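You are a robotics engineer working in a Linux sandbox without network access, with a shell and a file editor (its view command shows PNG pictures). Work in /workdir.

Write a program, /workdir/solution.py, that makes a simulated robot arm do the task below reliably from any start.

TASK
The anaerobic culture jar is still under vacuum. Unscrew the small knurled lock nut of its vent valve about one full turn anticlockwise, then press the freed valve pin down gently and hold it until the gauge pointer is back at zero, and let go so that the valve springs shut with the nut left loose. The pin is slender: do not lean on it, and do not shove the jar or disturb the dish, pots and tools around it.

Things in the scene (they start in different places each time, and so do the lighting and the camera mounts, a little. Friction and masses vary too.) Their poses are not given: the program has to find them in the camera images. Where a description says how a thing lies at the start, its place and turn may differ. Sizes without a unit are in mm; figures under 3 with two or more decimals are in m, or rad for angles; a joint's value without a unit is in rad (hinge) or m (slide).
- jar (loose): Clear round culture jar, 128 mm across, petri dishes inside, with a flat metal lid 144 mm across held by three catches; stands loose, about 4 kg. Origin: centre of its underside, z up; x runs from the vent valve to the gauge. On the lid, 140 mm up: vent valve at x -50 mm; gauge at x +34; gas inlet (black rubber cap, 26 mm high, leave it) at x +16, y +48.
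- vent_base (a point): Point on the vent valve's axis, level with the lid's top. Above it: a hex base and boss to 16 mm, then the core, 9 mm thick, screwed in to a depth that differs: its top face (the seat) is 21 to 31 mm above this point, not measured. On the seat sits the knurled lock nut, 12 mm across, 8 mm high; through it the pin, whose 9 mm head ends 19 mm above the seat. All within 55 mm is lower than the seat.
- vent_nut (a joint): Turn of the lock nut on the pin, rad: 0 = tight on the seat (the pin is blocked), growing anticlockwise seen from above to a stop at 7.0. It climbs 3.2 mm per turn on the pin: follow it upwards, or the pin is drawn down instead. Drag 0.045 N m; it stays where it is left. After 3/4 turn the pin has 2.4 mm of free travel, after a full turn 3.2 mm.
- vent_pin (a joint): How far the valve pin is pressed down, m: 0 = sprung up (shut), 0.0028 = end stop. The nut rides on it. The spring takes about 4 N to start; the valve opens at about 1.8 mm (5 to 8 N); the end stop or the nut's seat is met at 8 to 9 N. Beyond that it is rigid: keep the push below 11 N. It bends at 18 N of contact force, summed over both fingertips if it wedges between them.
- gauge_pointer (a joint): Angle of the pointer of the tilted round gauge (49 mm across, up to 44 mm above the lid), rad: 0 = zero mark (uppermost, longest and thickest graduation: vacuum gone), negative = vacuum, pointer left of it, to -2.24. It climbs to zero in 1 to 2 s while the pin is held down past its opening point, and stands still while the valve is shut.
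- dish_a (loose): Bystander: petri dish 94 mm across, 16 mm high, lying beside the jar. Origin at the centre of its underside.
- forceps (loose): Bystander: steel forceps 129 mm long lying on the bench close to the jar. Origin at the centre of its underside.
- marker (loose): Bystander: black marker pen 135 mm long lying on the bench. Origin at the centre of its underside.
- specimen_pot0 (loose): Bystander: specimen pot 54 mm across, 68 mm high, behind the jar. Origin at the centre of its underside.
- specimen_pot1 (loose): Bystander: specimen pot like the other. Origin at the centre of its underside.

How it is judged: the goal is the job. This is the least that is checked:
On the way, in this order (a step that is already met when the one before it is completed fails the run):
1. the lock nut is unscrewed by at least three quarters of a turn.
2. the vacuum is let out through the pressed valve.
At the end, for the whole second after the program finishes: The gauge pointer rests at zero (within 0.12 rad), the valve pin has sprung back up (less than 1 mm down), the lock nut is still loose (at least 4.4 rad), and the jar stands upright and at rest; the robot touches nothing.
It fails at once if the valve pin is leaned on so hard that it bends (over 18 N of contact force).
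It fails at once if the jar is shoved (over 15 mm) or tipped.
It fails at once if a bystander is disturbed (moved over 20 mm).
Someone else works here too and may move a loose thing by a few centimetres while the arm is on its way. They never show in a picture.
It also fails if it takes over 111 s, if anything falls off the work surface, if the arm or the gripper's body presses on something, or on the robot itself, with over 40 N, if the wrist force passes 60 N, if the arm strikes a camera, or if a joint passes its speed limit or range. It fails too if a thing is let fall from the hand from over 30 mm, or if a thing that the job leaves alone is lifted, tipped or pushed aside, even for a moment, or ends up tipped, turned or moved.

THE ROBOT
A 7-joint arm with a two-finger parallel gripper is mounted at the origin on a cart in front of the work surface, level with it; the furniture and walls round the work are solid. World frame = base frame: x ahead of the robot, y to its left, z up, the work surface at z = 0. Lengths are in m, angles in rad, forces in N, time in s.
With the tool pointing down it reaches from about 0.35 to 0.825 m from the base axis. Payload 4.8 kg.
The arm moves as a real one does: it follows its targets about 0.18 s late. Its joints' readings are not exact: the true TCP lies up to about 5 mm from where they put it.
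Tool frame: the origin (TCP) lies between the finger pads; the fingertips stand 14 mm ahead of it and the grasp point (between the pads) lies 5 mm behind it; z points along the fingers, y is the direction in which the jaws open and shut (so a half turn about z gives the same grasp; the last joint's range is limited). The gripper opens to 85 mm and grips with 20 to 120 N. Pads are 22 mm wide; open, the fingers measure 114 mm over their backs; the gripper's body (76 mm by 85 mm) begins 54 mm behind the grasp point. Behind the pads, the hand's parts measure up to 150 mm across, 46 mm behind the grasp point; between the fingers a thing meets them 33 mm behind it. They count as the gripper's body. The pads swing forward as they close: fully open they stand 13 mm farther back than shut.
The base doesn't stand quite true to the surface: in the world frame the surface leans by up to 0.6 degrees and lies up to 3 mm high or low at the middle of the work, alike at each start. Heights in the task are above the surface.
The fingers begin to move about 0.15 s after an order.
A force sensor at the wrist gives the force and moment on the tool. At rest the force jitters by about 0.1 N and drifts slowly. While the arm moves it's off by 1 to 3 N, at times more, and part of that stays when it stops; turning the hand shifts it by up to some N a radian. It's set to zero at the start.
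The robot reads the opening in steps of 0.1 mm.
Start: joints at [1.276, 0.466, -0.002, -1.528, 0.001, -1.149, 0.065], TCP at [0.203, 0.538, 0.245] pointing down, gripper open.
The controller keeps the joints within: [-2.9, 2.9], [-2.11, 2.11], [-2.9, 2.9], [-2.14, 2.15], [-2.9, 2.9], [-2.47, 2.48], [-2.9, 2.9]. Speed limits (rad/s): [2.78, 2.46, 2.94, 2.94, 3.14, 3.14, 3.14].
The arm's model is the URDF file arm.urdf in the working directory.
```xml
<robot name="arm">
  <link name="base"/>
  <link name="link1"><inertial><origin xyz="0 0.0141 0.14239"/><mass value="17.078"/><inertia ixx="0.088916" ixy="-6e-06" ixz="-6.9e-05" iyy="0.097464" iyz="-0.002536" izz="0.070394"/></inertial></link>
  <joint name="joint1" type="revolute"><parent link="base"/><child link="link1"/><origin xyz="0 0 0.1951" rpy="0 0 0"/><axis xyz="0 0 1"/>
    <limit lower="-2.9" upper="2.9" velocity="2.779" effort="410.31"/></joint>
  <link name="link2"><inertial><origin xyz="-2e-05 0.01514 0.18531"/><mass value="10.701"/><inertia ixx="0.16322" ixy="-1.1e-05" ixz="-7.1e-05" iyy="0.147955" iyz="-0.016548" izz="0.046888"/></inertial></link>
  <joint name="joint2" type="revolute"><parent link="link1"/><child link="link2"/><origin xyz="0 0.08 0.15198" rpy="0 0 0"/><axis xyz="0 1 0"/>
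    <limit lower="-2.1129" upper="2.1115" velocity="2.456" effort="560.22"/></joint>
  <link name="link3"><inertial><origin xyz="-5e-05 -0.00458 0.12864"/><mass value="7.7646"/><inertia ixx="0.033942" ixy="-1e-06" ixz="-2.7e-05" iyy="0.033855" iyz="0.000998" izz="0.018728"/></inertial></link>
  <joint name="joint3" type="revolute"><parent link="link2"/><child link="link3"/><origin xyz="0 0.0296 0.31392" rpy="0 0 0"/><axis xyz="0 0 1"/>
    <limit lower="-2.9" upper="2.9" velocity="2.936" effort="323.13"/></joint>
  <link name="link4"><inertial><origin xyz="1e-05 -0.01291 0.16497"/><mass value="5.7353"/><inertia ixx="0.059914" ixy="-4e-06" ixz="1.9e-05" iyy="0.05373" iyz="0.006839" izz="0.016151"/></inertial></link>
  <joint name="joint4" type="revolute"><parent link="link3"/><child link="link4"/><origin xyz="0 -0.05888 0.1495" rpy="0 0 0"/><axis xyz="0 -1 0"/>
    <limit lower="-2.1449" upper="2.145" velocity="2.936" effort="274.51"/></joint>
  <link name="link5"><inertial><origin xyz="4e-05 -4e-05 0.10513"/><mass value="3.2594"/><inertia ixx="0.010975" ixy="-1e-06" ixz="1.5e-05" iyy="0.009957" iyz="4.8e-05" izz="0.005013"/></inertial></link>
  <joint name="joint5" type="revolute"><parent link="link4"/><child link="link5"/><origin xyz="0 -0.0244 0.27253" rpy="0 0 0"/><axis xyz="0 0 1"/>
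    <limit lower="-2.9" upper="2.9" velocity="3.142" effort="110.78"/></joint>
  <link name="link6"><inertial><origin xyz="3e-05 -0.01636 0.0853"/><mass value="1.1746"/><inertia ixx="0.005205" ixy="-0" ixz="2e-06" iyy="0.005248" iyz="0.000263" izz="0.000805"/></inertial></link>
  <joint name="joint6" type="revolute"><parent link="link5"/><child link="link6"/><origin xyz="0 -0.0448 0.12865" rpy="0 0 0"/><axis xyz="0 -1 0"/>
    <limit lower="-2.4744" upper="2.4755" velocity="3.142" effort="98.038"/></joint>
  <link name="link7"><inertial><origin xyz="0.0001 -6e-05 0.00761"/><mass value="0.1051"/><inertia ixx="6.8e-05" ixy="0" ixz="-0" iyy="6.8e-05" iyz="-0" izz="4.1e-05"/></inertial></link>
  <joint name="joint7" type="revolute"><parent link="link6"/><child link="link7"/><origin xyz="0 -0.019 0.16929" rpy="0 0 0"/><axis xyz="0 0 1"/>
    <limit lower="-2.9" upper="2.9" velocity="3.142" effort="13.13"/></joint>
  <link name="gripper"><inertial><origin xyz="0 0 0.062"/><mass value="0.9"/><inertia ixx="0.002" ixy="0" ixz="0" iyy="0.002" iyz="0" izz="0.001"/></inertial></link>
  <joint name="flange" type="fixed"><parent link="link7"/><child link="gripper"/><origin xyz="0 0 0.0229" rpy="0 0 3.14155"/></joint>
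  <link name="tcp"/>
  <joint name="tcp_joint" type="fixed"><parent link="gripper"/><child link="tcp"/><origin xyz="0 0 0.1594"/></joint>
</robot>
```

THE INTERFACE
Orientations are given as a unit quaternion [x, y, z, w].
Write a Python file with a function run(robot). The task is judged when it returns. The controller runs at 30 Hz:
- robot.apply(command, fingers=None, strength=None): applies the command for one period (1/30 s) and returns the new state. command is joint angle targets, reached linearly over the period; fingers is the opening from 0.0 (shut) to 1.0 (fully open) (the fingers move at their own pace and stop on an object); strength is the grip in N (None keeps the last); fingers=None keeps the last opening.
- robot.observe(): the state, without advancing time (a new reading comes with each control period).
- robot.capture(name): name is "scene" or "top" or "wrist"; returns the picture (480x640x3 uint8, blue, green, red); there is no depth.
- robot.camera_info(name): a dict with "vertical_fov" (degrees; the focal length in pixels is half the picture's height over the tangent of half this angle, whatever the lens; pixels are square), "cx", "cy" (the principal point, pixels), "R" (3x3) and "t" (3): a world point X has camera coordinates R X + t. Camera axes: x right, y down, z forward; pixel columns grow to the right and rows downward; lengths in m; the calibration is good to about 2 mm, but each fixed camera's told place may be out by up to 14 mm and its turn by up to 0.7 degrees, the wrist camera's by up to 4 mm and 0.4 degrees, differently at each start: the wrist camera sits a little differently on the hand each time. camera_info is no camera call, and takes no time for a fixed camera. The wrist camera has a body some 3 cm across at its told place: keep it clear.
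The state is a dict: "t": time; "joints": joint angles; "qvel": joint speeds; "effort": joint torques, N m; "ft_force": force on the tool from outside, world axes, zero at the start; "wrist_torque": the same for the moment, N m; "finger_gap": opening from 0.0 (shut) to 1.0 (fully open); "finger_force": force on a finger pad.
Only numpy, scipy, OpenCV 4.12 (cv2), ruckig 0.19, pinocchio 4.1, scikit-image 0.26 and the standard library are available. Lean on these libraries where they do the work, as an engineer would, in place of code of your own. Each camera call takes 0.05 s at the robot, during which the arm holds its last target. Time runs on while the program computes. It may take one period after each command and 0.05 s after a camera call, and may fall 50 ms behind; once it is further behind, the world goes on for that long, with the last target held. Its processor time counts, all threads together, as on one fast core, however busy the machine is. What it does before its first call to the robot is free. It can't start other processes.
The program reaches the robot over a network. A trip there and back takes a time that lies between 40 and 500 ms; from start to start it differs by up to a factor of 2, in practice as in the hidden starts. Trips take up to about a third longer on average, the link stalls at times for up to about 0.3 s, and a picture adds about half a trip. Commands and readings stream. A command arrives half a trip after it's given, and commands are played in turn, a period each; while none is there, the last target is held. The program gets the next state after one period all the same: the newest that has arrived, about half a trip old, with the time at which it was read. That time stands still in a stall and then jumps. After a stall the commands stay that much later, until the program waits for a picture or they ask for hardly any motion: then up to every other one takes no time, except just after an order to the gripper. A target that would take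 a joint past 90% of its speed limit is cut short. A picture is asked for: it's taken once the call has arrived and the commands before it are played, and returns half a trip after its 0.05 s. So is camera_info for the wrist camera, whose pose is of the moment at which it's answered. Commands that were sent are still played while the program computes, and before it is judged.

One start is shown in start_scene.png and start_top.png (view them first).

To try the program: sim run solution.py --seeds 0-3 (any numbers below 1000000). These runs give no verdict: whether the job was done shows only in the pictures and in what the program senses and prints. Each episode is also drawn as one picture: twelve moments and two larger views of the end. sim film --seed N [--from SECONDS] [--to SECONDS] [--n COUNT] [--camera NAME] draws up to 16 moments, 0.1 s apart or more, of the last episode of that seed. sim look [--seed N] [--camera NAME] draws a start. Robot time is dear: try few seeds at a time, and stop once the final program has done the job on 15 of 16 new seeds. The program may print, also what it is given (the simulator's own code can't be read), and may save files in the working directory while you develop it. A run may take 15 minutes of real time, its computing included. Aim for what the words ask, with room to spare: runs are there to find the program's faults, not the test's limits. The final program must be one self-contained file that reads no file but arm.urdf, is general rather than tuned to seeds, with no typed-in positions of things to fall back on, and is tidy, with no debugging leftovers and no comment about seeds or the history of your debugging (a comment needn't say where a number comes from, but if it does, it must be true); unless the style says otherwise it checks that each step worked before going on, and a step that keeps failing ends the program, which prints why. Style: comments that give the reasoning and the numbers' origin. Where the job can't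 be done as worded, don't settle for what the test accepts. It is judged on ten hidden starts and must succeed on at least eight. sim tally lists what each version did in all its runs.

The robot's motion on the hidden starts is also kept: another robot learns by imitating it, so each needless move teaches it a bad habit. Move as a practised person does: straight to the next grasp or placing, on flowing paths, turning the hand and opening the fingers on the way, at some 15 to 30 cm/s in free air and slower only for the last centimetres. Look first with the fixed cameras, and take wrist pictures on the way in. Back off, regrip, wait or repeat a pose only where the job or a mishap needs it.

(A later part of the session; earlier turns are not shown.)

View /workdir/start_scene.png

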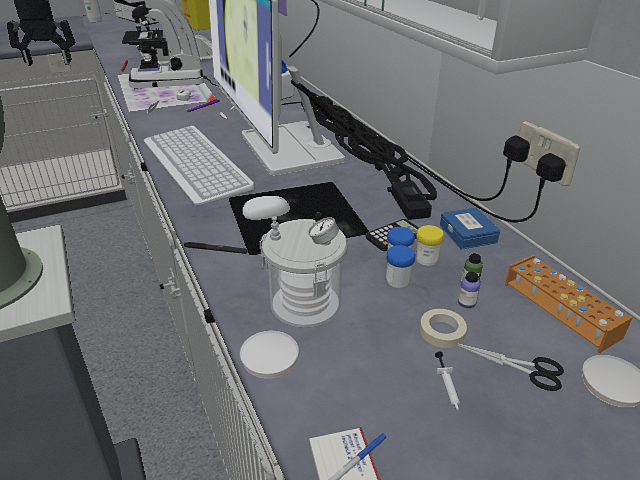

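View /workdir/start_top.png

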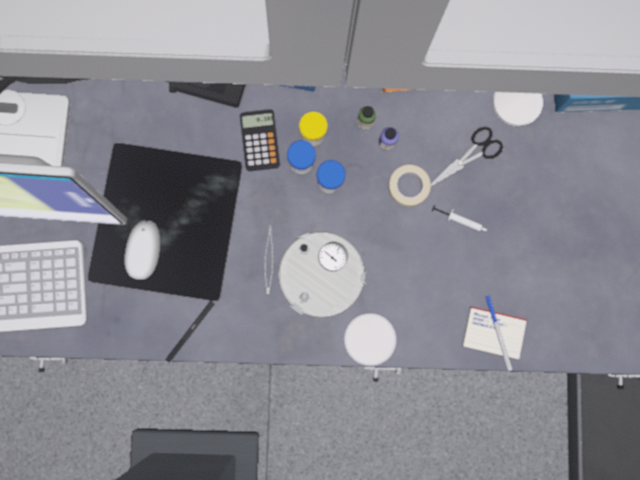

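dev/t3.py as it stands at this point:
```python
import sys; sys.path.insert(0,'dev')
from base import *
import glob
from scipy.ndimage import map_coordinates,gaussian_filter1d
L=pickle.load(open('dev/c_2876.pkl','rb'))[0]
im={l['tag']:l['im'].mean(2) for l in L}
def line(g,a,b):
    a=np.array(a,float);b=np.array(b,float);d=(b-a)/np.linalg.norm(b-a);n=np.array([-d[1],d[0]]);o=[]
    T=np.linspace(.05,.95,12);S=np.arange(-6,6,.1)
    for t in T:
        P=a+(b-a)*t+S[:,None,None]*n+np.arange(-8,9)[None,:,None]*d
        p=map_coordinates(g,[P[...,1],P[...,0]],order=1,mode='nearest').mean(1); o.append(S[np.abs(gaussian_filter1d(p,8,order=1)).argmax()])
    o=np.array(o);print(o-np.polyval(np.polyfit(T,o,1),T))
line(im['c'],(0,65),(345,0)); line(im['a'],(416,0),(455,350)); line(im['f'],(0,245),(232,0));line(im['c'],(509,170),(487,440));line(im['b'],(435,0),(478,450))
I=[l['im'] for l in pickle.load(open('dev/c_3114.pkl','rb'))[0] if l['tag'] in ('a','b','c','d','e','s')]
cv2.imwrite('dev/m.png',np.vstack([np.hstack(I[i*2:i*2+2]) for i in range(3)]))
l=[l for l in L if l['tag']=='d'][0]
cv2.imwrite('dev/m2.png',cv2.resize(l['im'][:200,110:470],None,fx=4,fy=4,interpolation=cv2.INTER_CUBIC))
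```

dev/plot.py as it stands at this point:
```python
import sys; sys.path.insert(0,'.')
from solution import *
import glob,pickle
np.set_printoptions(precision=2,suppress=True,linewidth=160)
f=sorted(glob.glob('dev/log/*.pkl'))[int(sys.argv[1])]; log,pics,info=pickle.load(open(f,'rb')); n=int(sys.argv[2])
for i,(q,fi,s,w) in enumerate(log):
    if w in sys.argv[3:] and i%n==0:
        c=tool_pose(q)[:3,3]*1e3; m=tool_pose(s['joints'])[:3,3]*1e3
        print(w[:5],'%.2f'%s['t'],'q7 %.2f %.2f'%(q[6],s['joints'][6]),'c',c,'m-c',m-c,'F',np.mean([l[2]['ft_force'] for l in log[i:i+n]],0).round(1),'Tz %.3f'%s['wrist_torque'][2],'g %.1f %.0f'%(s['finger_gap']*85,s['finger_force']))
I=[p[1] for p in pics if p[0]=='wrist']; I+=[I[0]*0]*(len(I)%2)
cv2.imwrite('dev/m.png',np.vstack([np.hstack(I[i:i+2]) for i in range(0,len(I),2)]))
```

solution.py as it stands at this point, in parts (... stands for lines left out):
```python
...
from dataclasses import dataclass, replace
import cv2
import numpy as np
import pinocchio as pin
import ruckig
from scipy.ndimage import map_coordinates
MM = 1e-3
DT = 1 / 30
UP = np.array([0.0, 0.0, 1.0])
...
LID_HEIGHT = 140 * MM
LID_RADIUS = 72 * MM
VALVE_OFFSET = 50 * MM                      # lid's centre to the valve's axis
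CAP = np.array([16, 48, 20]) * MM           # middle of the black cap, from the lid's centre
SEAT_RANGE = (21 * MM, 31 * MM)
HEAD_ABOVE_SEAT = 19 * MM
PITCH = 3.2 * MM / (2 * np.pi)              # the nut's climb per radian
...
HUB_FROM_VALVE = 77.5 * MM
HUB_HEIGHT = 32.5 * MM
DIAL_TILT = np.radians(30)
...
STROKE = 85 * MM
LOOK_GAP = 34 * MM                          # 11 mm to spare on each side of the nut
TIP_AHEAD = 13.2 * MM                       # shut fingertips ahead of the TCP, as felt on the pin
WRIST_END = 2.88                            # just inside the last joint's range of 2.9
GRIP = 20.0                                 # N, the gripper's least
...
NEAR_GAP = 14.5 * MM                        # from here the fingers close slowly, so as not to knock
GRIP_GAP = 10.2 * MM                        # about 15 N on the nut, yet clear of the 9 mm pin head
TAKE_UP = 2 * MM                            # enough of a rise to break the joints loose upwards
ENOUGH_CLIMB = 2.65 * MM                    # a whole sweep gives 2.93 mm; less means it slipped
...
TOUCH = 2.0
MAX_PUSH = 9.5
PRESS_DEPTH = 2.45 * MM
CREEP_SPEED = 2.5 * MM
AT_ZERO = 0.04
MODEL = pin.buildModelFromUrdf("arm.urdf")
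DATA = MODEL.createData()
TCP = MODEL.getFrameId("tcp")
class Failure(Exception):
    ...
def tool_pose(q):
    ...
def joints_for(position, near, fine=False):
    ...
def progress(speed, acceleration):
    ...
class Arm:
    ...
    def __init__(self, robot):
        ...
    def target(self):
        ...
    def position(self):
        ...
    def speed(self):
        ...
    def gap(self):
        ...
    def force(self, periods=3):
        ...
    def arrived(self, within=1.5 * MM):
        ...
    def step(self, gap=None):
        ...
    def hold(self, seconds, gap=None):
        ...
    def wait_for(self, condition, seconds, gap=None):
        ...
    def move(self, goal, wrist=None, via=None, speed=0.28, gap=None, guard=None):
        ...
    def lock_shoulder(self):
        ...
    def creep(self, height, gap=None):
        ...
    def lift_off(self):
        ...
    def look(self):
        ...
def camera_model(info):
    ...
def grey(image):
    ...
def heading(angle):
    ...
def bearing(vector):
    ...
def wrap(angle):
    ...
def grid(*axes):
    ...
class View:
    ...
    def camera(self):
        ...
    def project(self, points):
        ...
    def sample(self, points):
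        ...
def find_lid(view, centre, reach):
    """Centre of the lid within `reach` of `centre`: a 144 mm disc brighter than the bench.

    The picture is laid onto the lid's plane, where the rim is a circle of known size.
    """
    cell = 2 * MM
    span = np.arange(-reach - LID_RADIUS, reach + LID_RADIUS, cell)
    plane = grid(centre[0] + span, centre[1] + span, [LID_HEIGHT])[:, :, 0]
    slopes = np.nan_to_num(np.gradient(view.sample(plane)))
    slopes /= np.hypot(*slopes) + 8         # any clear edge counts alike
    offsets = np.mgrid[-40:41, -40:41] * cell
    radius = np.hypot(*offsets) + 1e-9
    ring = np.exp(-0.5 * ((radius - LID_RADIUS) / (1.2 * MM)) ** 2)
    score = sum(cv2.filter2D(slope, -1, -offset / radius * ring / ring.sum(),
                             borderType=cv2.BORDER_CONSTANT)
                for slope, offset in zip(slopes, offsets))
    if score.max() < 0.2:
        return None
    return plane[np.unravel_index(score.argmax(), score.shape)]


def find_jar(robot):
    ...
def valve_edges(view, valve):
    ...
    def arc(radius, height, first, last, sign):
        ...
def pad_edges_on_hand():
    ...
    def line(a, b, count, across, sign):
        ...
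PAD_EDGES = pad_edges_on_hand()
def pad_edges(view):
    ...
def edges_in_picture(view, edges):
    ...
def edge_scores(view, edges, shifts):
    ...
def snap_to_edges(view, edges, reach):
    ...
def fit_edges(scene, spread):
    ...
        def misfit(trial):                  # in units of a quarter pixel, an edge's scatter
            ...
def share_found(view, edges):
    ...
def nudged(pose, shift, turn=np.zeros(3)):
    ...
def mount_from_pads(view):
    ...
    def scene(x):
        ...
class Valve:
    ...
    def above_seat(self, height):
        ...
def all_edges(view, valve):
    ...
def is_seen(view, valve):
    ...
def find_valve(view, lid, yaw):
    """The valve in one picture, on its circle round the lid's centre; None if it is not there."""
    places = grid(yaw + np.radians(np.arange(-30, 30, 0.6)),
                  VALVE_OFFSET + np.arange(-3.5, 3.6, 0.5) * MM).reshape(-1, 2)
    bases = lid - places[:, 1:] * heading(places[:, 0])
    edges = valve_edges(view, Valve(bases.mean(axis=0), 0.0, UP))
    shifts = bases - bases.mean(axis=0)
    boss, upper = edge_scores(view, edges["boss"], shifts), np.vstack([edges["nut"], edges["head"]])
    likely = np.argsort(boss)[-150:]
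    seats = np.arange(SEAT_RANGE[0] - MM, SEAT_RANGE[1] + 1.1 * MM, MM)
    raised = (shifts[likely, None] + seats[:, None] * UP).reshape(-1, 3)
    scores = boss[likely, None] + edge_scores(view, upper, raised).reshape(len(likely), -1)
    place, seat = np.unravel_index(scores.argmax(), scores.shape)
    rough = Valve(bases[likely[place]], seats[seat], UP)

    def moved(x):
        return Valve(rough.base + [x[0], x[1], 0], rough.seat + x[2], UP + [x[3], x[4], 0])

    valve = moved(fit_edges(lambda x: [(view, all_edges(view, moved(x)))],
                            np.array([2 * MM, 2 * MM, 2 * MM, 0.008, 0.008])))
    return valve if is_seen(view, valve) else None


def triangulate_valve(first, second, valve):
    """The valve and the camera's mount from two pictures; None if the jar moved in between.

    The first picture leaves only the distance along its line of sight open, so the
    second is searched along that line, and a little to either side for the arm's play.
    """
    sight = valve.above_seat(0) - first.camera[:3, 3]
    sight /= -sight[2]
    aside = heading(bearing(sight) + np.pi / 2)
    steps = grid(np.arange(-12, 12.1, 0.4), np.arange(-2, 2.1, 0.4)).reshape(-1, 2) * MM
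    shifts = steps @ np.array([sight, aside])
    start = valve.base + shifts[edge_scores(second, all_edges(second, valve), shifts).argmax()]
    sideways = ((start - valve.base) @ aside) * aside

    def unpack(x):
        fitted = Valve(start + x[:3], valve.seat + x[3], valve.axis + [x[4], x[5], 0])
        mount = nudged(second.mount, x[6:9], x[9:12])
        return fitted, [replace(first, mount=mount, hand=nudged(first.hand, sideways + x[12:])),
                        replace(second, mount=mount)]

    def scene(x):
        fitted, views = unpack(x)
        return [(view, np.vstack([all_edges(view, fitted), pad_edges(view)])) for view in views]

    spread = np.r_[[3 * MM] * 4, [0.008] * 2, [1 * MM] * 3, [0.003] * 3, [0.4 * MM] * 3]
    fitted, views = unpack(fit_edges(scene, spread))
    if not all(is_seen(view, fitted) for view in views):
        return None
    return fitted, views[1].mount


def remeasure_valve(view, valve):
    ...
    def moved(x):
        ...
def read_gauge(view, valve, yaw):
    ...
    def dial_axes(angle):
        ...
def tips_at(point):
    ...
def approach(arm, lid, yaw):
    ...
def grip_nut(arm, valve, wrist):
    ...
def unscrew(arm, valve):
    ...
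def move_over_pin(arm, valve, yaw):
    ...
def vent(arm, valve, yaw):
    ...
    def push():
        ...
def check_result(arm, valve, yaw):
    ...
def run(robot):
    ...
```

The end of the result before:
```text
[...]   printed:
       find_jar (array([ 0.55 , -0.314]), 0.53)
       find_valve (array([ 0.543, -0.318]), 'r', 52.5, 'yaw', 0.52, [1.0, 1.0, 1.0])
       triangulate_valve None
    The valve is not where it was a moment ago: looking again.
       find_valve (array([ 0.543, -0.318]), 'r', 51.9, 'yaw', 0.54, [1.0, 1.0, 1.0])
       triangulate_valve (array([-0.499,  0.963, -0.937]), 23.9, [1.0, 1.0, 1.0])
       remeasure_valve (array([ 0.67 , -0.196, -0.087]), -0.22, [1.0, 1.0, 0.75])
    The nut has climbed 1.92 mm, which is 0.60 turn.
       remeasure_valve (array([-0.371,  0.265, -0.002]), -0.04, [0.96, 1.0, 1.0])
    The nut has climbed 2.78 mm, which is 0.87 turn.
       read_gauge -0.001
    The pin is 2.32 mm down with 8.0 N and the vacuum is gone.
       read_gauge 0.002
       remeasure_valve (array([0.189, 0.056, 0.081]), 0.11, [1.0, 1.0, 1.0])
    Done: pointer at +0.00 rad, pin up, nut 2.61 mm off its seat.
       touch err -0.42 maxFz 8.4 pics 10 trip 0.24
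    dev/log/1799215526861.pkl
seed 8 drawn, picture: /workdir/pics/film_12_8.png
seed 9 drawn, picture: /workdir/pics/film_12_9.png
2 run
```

```bash
cd /workdir; sed -i 's/np.arange(-3.5, 3.6, 0.5) \* MM).reshape/np.arange(-5, 5.1, 0.5) * MM).reshape/' solution.py
for s in $(seq 12 35); do f=$(sim look --seed $s --camera top | awk '{print $2}'); mv $f dev/top_$s.png; done
cat > dev/t6.py <<'E'
src=open('solution.py').read().replace("    if score.max() < 0.2:","    global SC; ij=np.unravel_index(score.argmax(),score.shape); s2=score.copy(); s2[max(ij[0]-10,0):ij[0]+10,max(ij[1]-10,0):ij[1]+10]=0; SC=(score.max(),s2.max())\n    if score.max() < 0.2:")
exec(src); import pickle,glob
c=pickle.load(open('dev/c_3114.pkl','rb'))[0][0]['c']; K,T=camera_model(c); tiles=[]
for s in range(36):
    im=cv2.imread(f'dev/top_{s}.png')
    class R:
        def camera_info(s,n): return c
        def capture(s,n): return im
    lid,yaw=find_jar(R()); print(s,lid[:2].round(2),round(yaw,2),np.round(SC,2),end=' | ')
    V=View(None,K,np.eye(4),T); u=V.project(lid).astype(int); w=V.project(lid-.05*heading(yaw)+.02*UP).astype(int); cv2.circle(im,tuple(w),8,(0,0,255)); tiles.append(im[u[1]-60:u[1]+60,u[0]-60:u[0]+60])
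cv2.imwrite('dev/m.png',np.vstack([np.hstack(tiles[i*9:i*9+9]) for i in range(4)]))
for f in sorted(glob.glob('dev/log/*.pkl'))[-7:]:
    log,pics,info=pickle.load(open(f,'rb')); K,T=camera_model(info['wrist']); H=np.linalg.inv(tool_pose(info['s0']['joints']))@T
    p=pics[1]; v=View(grey(p[1]),K,tool_pose(p[2]['joints']),H); v.mount=mount_from_pads(v); find_lid(v,v.hand[:3,3]+[.05,0,0],.09); print('\n',np.round(SC,2),share_found(v,pad_edges(v)),((v.mount-H)[:3,3]*1e3).round(1),[round(q[2]['t'],1) for q in pics],end='')
E
python3 dev/t6.py; echo; sed -n '1,60p;/^# -* the job/,$p' solution.py; awk 'length>105' solution.py
```

View /workdir/dev/m.png

```text
0 [ 0.53 -0.38] -0.32 [0.64 0.18] | 1 [ 0.51 -0.32] -0.15 [0.57 0.21] | 2 [ 0.52 -0.31] -0.46 [0.42 0.19] | 3 [ 0.53 -0.35] -0.2 [0.49 0.19] | 4 [ 0.51 -0.32] 0.32 [0.68 0.22] | 5 [ 0.54 -0.27] -0.29 [0.46 0.22] | 6 [ 0.51 -0.28] 0.51 [0.46 0.2 ] | 7 [ 0.54 -0.24] -0.36 [0.67 0.23] | 8 [ 0.49 -0.42] 0.41 [0.57 0.22] | 9 [ 0.51 -0.32] 0.48 [0.46 0.2 ] | 10 [ 0.52 -0.33] -0.43 [0.38 0.2 ] | 11 [ 0.47 -0.31] -0.6 [0.57 0.19] | 12 [ 0.56 -0.28] -0.48 [0.51 0.21] | 13 [ 0.55 -0.38] 0.34 [0.64 0.19] | 14 [ 0.51 -0.32] 0.69 [0.57 0.2 ] | 15 [ 0.55 -0.33] -0.45 [0.65 0.19] | 16 [ 0.57 -0.33] 0.01 [0.45 0.22] | 17 [ 0.47 -0.33] 0.09 [0.64 0.19] | 18 [ 0.58 -0.33] 0.2 [0.46 0.21] | 19 [ 0.54 -0.3 ] -0.41 [0.46 0.19] | 20 [ 0.53 -0.31] -0.08 [0.46 0.2 ] | 21 [ 0.48 -0.3 ] -0.24 [0.44 0.2 ] | 22 [ 0.52 -0.36] 0.03 [0.48 0.2 ] | 23 [ 0.49 -0.28] -0.39 [0.5  0.21] | 24 [ 0.56 -0.39] 0.18 [0.7  0.23] | 25 [ 0.53 -0.34] 0.39 [0.41 0.18] | 26 [ 0.57 -0.3 ] 0.32 [0.59 0.2 ] | 27 [ 0.53 -0.36] -0.38 [0.31 0.2 ] | 28 [ 0.47 -0.32] 0.29 [0.63 0.22] | 29 [ 0.47 -0.27] 0.13 [0.57 0.2 ] | 30 [ 0.53 -0.39] -0.5 [0.35 0.2 ] | 31 [ 0.53 -0.31] -0.04 [0.43 0.2 ] | 32 [ 0.48 -0.32] -0.1 [0.63 0.21] | 33 [ 0.55 -0.32] -0.43 [0.49 0.2 ] | 34 [ 0.52 -0.32] 0.13 [0.65 0.19] | 35 [ 0.48 -0.35] 0.64 [0.56 0.2 ] | 
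 [0.45 0.16] 1.0 [-1.  -0.4  0.7] [0.3, 4.9, 5.2, 5.6, 7.8, 15.5, 21.5, 22.5, 23.9]
 [0.55 0.14] 0.9423076923076923 [-1.   1.3 -0.3] [0.4, 4.9, 5.3, 7.7, 15.7, 22.4, 24.2]
 [0.49 0.21] 1.0 [-1.4 -0.2 -4.2] [0.3, 5.2, 7.6, 15.3, 21.6, 22.3, 24.1]
 [0.43 0.14] 0.9807692307692307 [-0.8 -1.4  1.8] [0.5, 5.8, 6.4, 8.9, 17.3, 24.1, 26.3]
 [0.51 0.15] 1.0 [-3.3 -1.2 -2.8] [0.6, 5.8, 8.5, 16.9, 24.0, 26.0]
 [0.41 0.17] 1.0 [ 0.  -1.6  0.5] [0.5, 5.5, 8.3, 10.7, 13.3, 21.4, 21.9, 27.7, 34.5, 36.5]
 [0.5  0.14] 1.0 [ 0.3  1.8 -0. ] [0.5, 6.5, 9.8, 10.2, 12.8, 15.3, 23.4, 23.9, 29.7, 36.6, 38.6]
"""Vent an anaerobic jar: unscrew the valve's lock nut, hold the pin down, let go.

1. The top camera finds the lid, good to about 2 cm.
2. Two wrist pictures on the way in, a quarter turn apart, fix the valve. The finger
   pads are in the same pictures, which takes out the error of the camera's mount.
3. The fingertips take the nut and the last joint turns it in one sweep, the hand
   rising with the thread. A picture shows how far the nut has climbed.
4. The shut fingertips feel for the pin's head and hold it down while the wrist
   camera reads the gauge; then the hand lifts off.
"""
from dataclasses import dataclass, replace

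import cv2
import numpy as np
import pinocchio as pin
import ruckig
from scipy.ndimage import map_coordinates

MM = 1e-3
DT = 1 / 30
UP = np.array([0.0, 0.0, 1.0])

# The jar and its valve, from the task's description.
LID_HEIGHT = 140 * MM
LID_RADIUS = 72 * MM
VALVE_OFFSET = 50 * MM                      # lid's centre to the valve's axis
CAP = np.array([16, 48, 20]) * MM           # middle of the black cap, from the lid's centre
SEAT_RANGE = (21 * MM, 31 * MM)
HEAD_ABOVE_SEAT = 19 * MM
PITCH = 3.2 * MM / (2 * np.pi)              # the nut's climb per radian
# The gauge, measured in wrist pictures.
HUB_FROM_VALVE = 77.5 * MM
HUB_HEIGHT = 32.5 * MM
DIAL_TILT = np.radians(30)

# The hand.
STROKE = 85 * MM
LOOK_GAP = 34 * MM                          # 11 mm to spare on each side of the nut
TIP_AHEAD = 13.2 * MM                       # shut fingertips ahead of the TCP, as felt on the pin
WRIST_END = 2.88                            # just inside the last joint's range of 2.9
GRIP = 20.0                                 # N, the gripper's least

# Turning the nut.
NEAR_GAP = 14.5 * MM                        # from here the fingers close slowly, so as not to knock
GRIP_GAP = 10.2 * MM                        # about 15 N on the nut, yet clear of the 9 mm pin head
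TAKE_UP = 2 * MM                            # enough of a rise to break the joints loose upwards
ENOUGH_CLIMB = 2.65 * MM                    # a whole sweep gives 2.93 mm; less means it slipped

# Pressing the pin: it starts at 4 N, opens at 1.8 mm and stops at 2.8 mm and 8 to 9 N.
TOUCH = 2.0
MAX_PUSH = 9.5
PRESS_DEPTH = 2.45 * MM
CREEP_SPEED = 2.5 * MM
AT_ZERO = 0.04

MODEL = pin.buildModelFromUrdf("arm.urdf")
DATA = MODEL.createData()
TCP = MODEL.getFrameId("tcp")


# ---------------------------------------------------------------- the job

def tips_at(point):
    """The TCP's place that puts the fingertips at `point`."""
    return point + TIP_AHEAD * UP


def approach(arm, lid, yaw):
    """Come in over the valve, looking twice on the way; returns the valve and the jar's turn."""
    clear = SEAT_RANGE[1] + HEAD_ABOVE_SEAT         # the tallest the pin can be
    calibrated = False
    for _ in range(4):
        goal = tips_at(lid - VALVE_OFFSET * heading(yaw) + (clear + 70 * MM) * UP)
        # A straight line from the start passes too near the base, so bow it out
        # to 0.43 m; a full arc would swing over the things on the bench.
        middle = (arm.target + goal) / 2
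        bow = max(0.43 - np.hypot(*middle[:2]), 0) * heading(bearing(middle))
        arm.move(goal, WRIST_END - np.pi / 2, via=middle + 2 * bow, gap=LOOK_GAP)
        arm.wait_for(lambda: arm.arrived(3 * MM), 2.0)
        first = arm.look()
        if not calibrated:
            arm.mount = first.mount = mount_from_pads(first)
            calibrated = True
        seen = find_lid(first, lid, 0.09)
        if seen is None:
            continue
        lid = seen
        valve = find_valve(first, lid, yaw)
        if valve is None:
            continue
        yaw = bearing(lid - valve.base)

        goal = tips_at(valve.base + (clear + 14 * MM) * UP)
        arm.move(goal, WRIST_END, via=(goal + [*goal[:2], arm.target[2]]) / 2)
        arm.wait_for(arm.arrived, 2.0)
        result = triangulate_valve(first, arm.look(), valve)
        if result is not None:
            valve, arm.mount = result
            return valve, yaw
        print("The valve is not where it was a moment ago: looking again.")
    raise Failure("the wrist camera cannot find the valve")


def grip_nut(arm, valve, wrist):
    """Take the nut with the fingertips, which reach just below it; returns the force at rest."""
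    height = tips_at(valve.above_seat(valve.climb - 1.5 * MM))[2]
    goal = np.r_[valve.above_seat(valve.climb + 4 * MM)[:2], height - TAKE_UP]
    via = np.r_[goal[:2], (goal[2] + arm.target[2]) / 2]
    if not arm.move(goal, wrist, via, speed=0.1, guard=8):
        raise Failure("the fingers met something on the way down to the nut")
    arm.wait_for(arm.arrived, 2.0, gap=NEAR_GAP)

    # In contact the joints would stay stuck for the whole of the nut's climb if they had
    # to reverse for it. So the hand has gone a little too low, and starts upwards now.
    arm.lock_shoulder()
    arm.creep(height)
    arm.wait_for(lambda: arm.position[2] > height - 0.5 * MM, 2.5)
    rest = arm.force()
    for gap in np.linspace(NEAR_GAP, GRIP_GAP, 12):
        arm.step(gap)
    if not arm.wait_for(lambda: arm.state["finger_force"] > 10 and arm.gap < 12 * MM, 2.0):
        raise Failure("the fingers did not close on the nut")
    return rest


def unscrew(arm, valve):
    """Turn the nut by the last joint's whole range; returns the valve as seen afterwards."""
    for _ in range(3):
        angle = 2 * WRIST_END - valve.climb / PITCH
        rest = grip_nut(arm, valve, angle - WRIST_END)
        height = arm.target[2]
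        for s in progress(1.8 / angle, 4.0 / angle):
            arm.q[6] = (1 - s) * angle - WRIST_END
            arm.creep(height + s * angle * PITCH)
            if np.linalg.norm(arm.force() - rest) > 25:
                raise Failure("the hand drags the jar as it turns")
        arm.hold(0.15)                      # the arm lags more than the fingers do
        arm.wait_for(lambda: arm.gap > LOOK_GAP - 5 * MM, 2.0, gap=LOOK_GAP)
        valve = replace(remeasure_valve(arm.look(), valve), seat=valve.seat)
        turns = valve.climb / PITCH / (2 * np.pi)
        print(f"The nut has climbed {valve.climb / MM:.2f} mm, which is {turns:.2f} turn.")
        if valve.climb > ENOUGH_CLIMB:
            return valve
    raise Failure("the nut keeps slipping between the fingers")


def move_over_pin(arm, valve, yaw):
    """Bring the shut fingertips to just above the pin; returns the TCP's height for touching it."""
    head = tips_at(valve.above_seat(HEAD_ABOVE_SEAT))
    rest = arm.force()[2]
    # With the camera a little less than a quarter turn from the gauge, the dial is in full view.
    camera = bearing(tool_pose(arm.q)[:3, 0])
    turn = wrap(camera - yaw - np.radians(85))
    arm.move(head + 8 * MM * UP, max(arm.q[6] + turn, -WRIST_END))
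    if not arm.wait_for(lambda: arm.position[2] > head[2] + 3 * MM, 2.0):
        raise Failure("the hand did not rise clear of the pin")
    arm.move(head + 2.5 * MM * UP, gap=0.0)
    arm.wait_for(lambda: arm.arrived(MM) and arm.gap < MM, 2.0)
    if arm.force()[2] - rest > 3:
        raise Failure("the fingertips met the pin higher up than it was seen")
    arm.lock_shoulder()
    return head[2]


def vent(arm, valve, yaw):
    """Press the pin past its opening point and hold it there until the pointer is at zero."""
    expected = move_over_pin(arm, valve, yaw)
    rest = arm.force(4)[2]

    def push():
        return arm.force(2)[2] - rest

    # The force comes too late to stop on. Instead the target is never put further below
    # the last height felt to be free than the pin can travel: whatever the delay,
    # the hand ends between the valve's opening point and its end stop.
    free = arm.position[2]
    for _ in range(round(8 / DT)):
        at_depth = arm.target[2] < free - PRESS_DEPTH + 0.01 * MM and arm.speed < MM
        if push() < TOUCH:
            free = arm.position[2]
        elif at_depth or push() > MAX_PUSH:
            break
        if free < expected - 4 * MM:
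            raise Failure("the fingertips did not meet the pin")
        arm.creep(max(arm.target[2] - CREEP_SPEED * DT, free - PRESS_DEPTH))

    last, pause = -np.inf, 1.3              # the pointer needs 1 to 2 s
    for _ in range(15):
        if arm.wait_for(lambda: push() > 12, pause):
            raise Failure("the pin is blocked")
        pointer, pause = read_gauge(arm.look(), valve, yaw), 0.4
        if pointer is None:
            continue
        depth = free - arm.position[2]
        if pointer > -AT_ZERO:
            print(f"The pin is {depth / MM:.2f} mm down with {push():.1f} N and the vacuum is gone.")
            return
        if pointer < last + 0.05 and depth < PRESS_DEPTH and push() < MAX_PUSH:
            arm.creep(arm.target[2] - 0.2 * MM)     # the valve has not opened yet
        last = pointer
    raise Failure("the pointer is not seen to return to zero")


def check_result(arm, valve, yaw):
    """One picture from above: pointer at zero, pin back up, nut still loose."""
    arm.wait_for(lambda: arm.arrived(3 * MM), 2.0)
    view = arm.look()
    pointer, now = read_gauge(view, valve, yaw), remeasure_valve(view, valve)
    if pointer is None or abs(pointer) > 0.1:
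        raise Failure("the pointer does not rest at zero")
    if valve.seat - now.seat > MM:          # the seat's height is judged from the pin's head
        raise Failure("the pin has not sprung back")
    if now.climb < 0.75 * 2 * np.pi * PITCH:
        raise Failure("the nut is no longer loose")
    print(f"Done: pointer at {pointer:+.2f} rad, pin up, nut {now.climb / MM:.2f} mm off its seat.")


def run(robot):
    arm = Arm(robot)
    try:
        valve, yaw = approach(arm, *find_jar(robot))
        try:
            valve = unscrew(arm, valve)
            vent(arm, valve, yaw)
        finally:
            if arm.gap > 5 * MM:            # only after a failure: the nut may be in the hand
                arm.wait_for(lambda: arm.gap > LOOK_GAP - 5 * MM, 2.0, gap=LOOK_GAP)
            arm.lift_off()
        check_result(arm, valve, yaw)
    except Failure as reason:
        print("Stopped:", reason)
```

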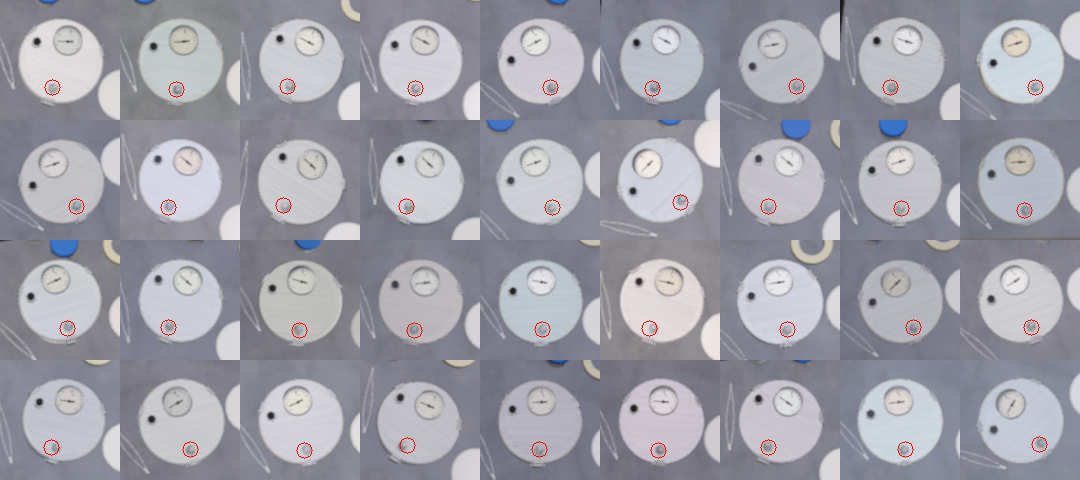

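```bash
cd /workdir; python3 - <<'E'
s=open('solution.py').read()
def rep(a,b):
    global s
    assert a in s,a; s=s.replace(a,b)
rep("TOUCH = 2.0\nMAX_PUSH = 9.5\nPRESS_DEPTH = 2.45 * MM\nCREEP_SPEED = 2.5 * MM\nAT_ZERO = 0.04\n",
'''TOUCH = 2.0                                 # N, half the spring's starting force
MAX_PUSH = 9.5                              # N, go no deeper
BLOCKED = 11.0                              # N, the most the task allows: let go
PRESS_DEPTH = 2.45 * MM                     # mid-way through the open range, plus the hand's give
CREEP_SPEED = 2.5 * MM                      # per second: enough for elbow and wrist to slide evenly
AT_ZERO = 0.04                              # rad, twice the scatter of the gauge's reading
''')
rep("push() > 12","push() > BLOCKED")
rep("# middle of the black cap, from the lid's centre","# a point in the black cap, from the lid's centre")
rep("    if score.max() < 0.2:\n","    if score.max() < 0.25:                  # the lid scores 0.3 to 0.7, clutter about 0.2\n")
rep("        for s in progress(1.8 / angle, 4.0 / angle):\n","        # Only the last joint turns, so the axis stays where the pictures put it.\n        for s in progress(1.8 / angle, 4.0 / angle):\n")
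rep("- rest) > 25:\n","- rest) > 25:     # a centred turn gives about 10 N\n")
rep("    spread = np.r_[[3 * MM] * 4,","    # In order: the valve's place and seat, its lean, the mount's shift and turn, the arm's play.\n    spread = np.r_[[3 * MM] * 4,")
open('solution.py','w').write(s)
E
sim run solution.py --seeds 100-107
```

```text
seed 100: ran (25.15 s, 0.07 s of it while the program computed)
  peaks (forces smoothed over 0.04 s; joint_speed as a share of its limit): {'wrist_N': 8.53, 'joint_speed': 0.63}
  printed:
    The nut has climbed 2.86 mm, which is 0.89 turn.
    The pin is 2.36 mm down with 8.4 N and the vacuum is gone.
    Done: pointer at +0.00 rad, pin up, nut 2.79 mm off its seat.
seed 101: ran (26.27 s, 0.05 s of it while the program computed)
  peaks (forces smoothed over 0.04 s; joint_speed as a share of its limit): {'wrist_N': 12.57, 'joint_speed': 0.63}
  printed:
    The nut has climbed 2.99 mm, which is 0.93 turn.
    The pin is 2.37 mm down with 8.6 N and the vacuum is gone.
    Done: pointer at -0.01 rad, pin up, nut 2.79 mm off its seat.
seed 102: ran (26.69 s)
  peaks (forces smoothed over 0.04 s; joint_speed as a share of its limit): {'wrist_N': 8.43, 'joint_speed': 0.6}
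  printed:
    The nut has climbed 2.89 mm, which is 0.90 turn.
    The pin is 2.35 mm down with 8.5 N and the vacuum is gone.
    Done: pointer at -0.01 rad, pin up, nut 2.56 mm off its seat.
seed 103: ran (25.82 s)
  peaks (forces smoothed over 0.04 s; joint_speed as a share of its limit): {'wrist_N': 8.66, 'joint_speed': 0.63}
  printed:
    The nut has climbed 2.87 mm, which is 0.90 turn.
    The pin is 2.45 mm down with 8.3 N and the vacuum is gone.
    Done: pointer at -0.00 rad, pin up, nut 2.76 mm off its seat.
seed 104: ran (24.34 s, 0.05 s of it while the program computed)
  peaks (forces smoothed over 0.04 s; joint_speed as a share of its limit): {'wrist_N': 12.26, 'joint_speed': 0.63}
  printed:
    The nut has climbed 2.87 mm, which is 0.90 turn.
    The pin is 2.48 mm down with 8.4 N and the vacuum is gone.
    Done: pointer at +0.01 rad, pin up, nut 2.88 mm off its seat.
seed 105: ran (26.85 s)
  peaks (forces smoothed over 0.04 s; joint_speed as a share of its limit): {'wrist_N': 9.58, 'joint_speed': 0.63}
  printed:
    The nut has climbed 2.91 mm, which is 0.91 turn.
    The pin is 2.43 mm down with 8.6 N and the vacuum is gone.
    Done: pointer at -0.02 rad, pin up, nut 2.87 mm off its seat.
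seed 106: ran (28.72 s, 0.07 s of it while the program computed)
  peaks (forces smoothed over 0.04 s; joint_speed as a share of its limit): {'wrist_N': 11.32, 'joint_speed': 0.62}
  printed:
    The nut has climbed 2.72 mm, which is 0.85 turn.
    The pin is 2.42 mm down with 8.6 N and the vacuum is gone.
    Done: pointer at -0.02 rad, pin up, nut 3.11 mm off its seat.
seed 107: ran (25.57 s, 0.05 s of it while the program computed)
  peaks (forces smoothed over 0.04 s; joint_speed as a share of its limit): {'wrist_N': 10.3, 'joint_speed': 0.63}
  printed:
    The nut has climbed 2.98 mm, which is 0.93 turn.
    The pin is 2.47 mm down with 8.8 N and the vacuum is gone.
    Done: pointer at -0.01 rad, pin up, nut 2.65 mm off its seat.
seed 100 drawn, picture: /workdir/pics/film_20_100.png
seed 101 drawn, picture: /workdir/pics/film_20_101.png
seed 102 drawn, picture: /workdir/pics/film_20_102.png
seed 103 drawn, picture: /workdir/pics/film_20_103.png
seed 104 drawn, picture: /workdir/pics/film_20_104.png
seed 105 drawn, picture: /workdir/pics/film_20_105.png
seed 106 drawn, picture: /workdir/pics/film_20_106.png
seed 107 drawn, picture: /workdir/pics/film_20_107.png
8 run
```

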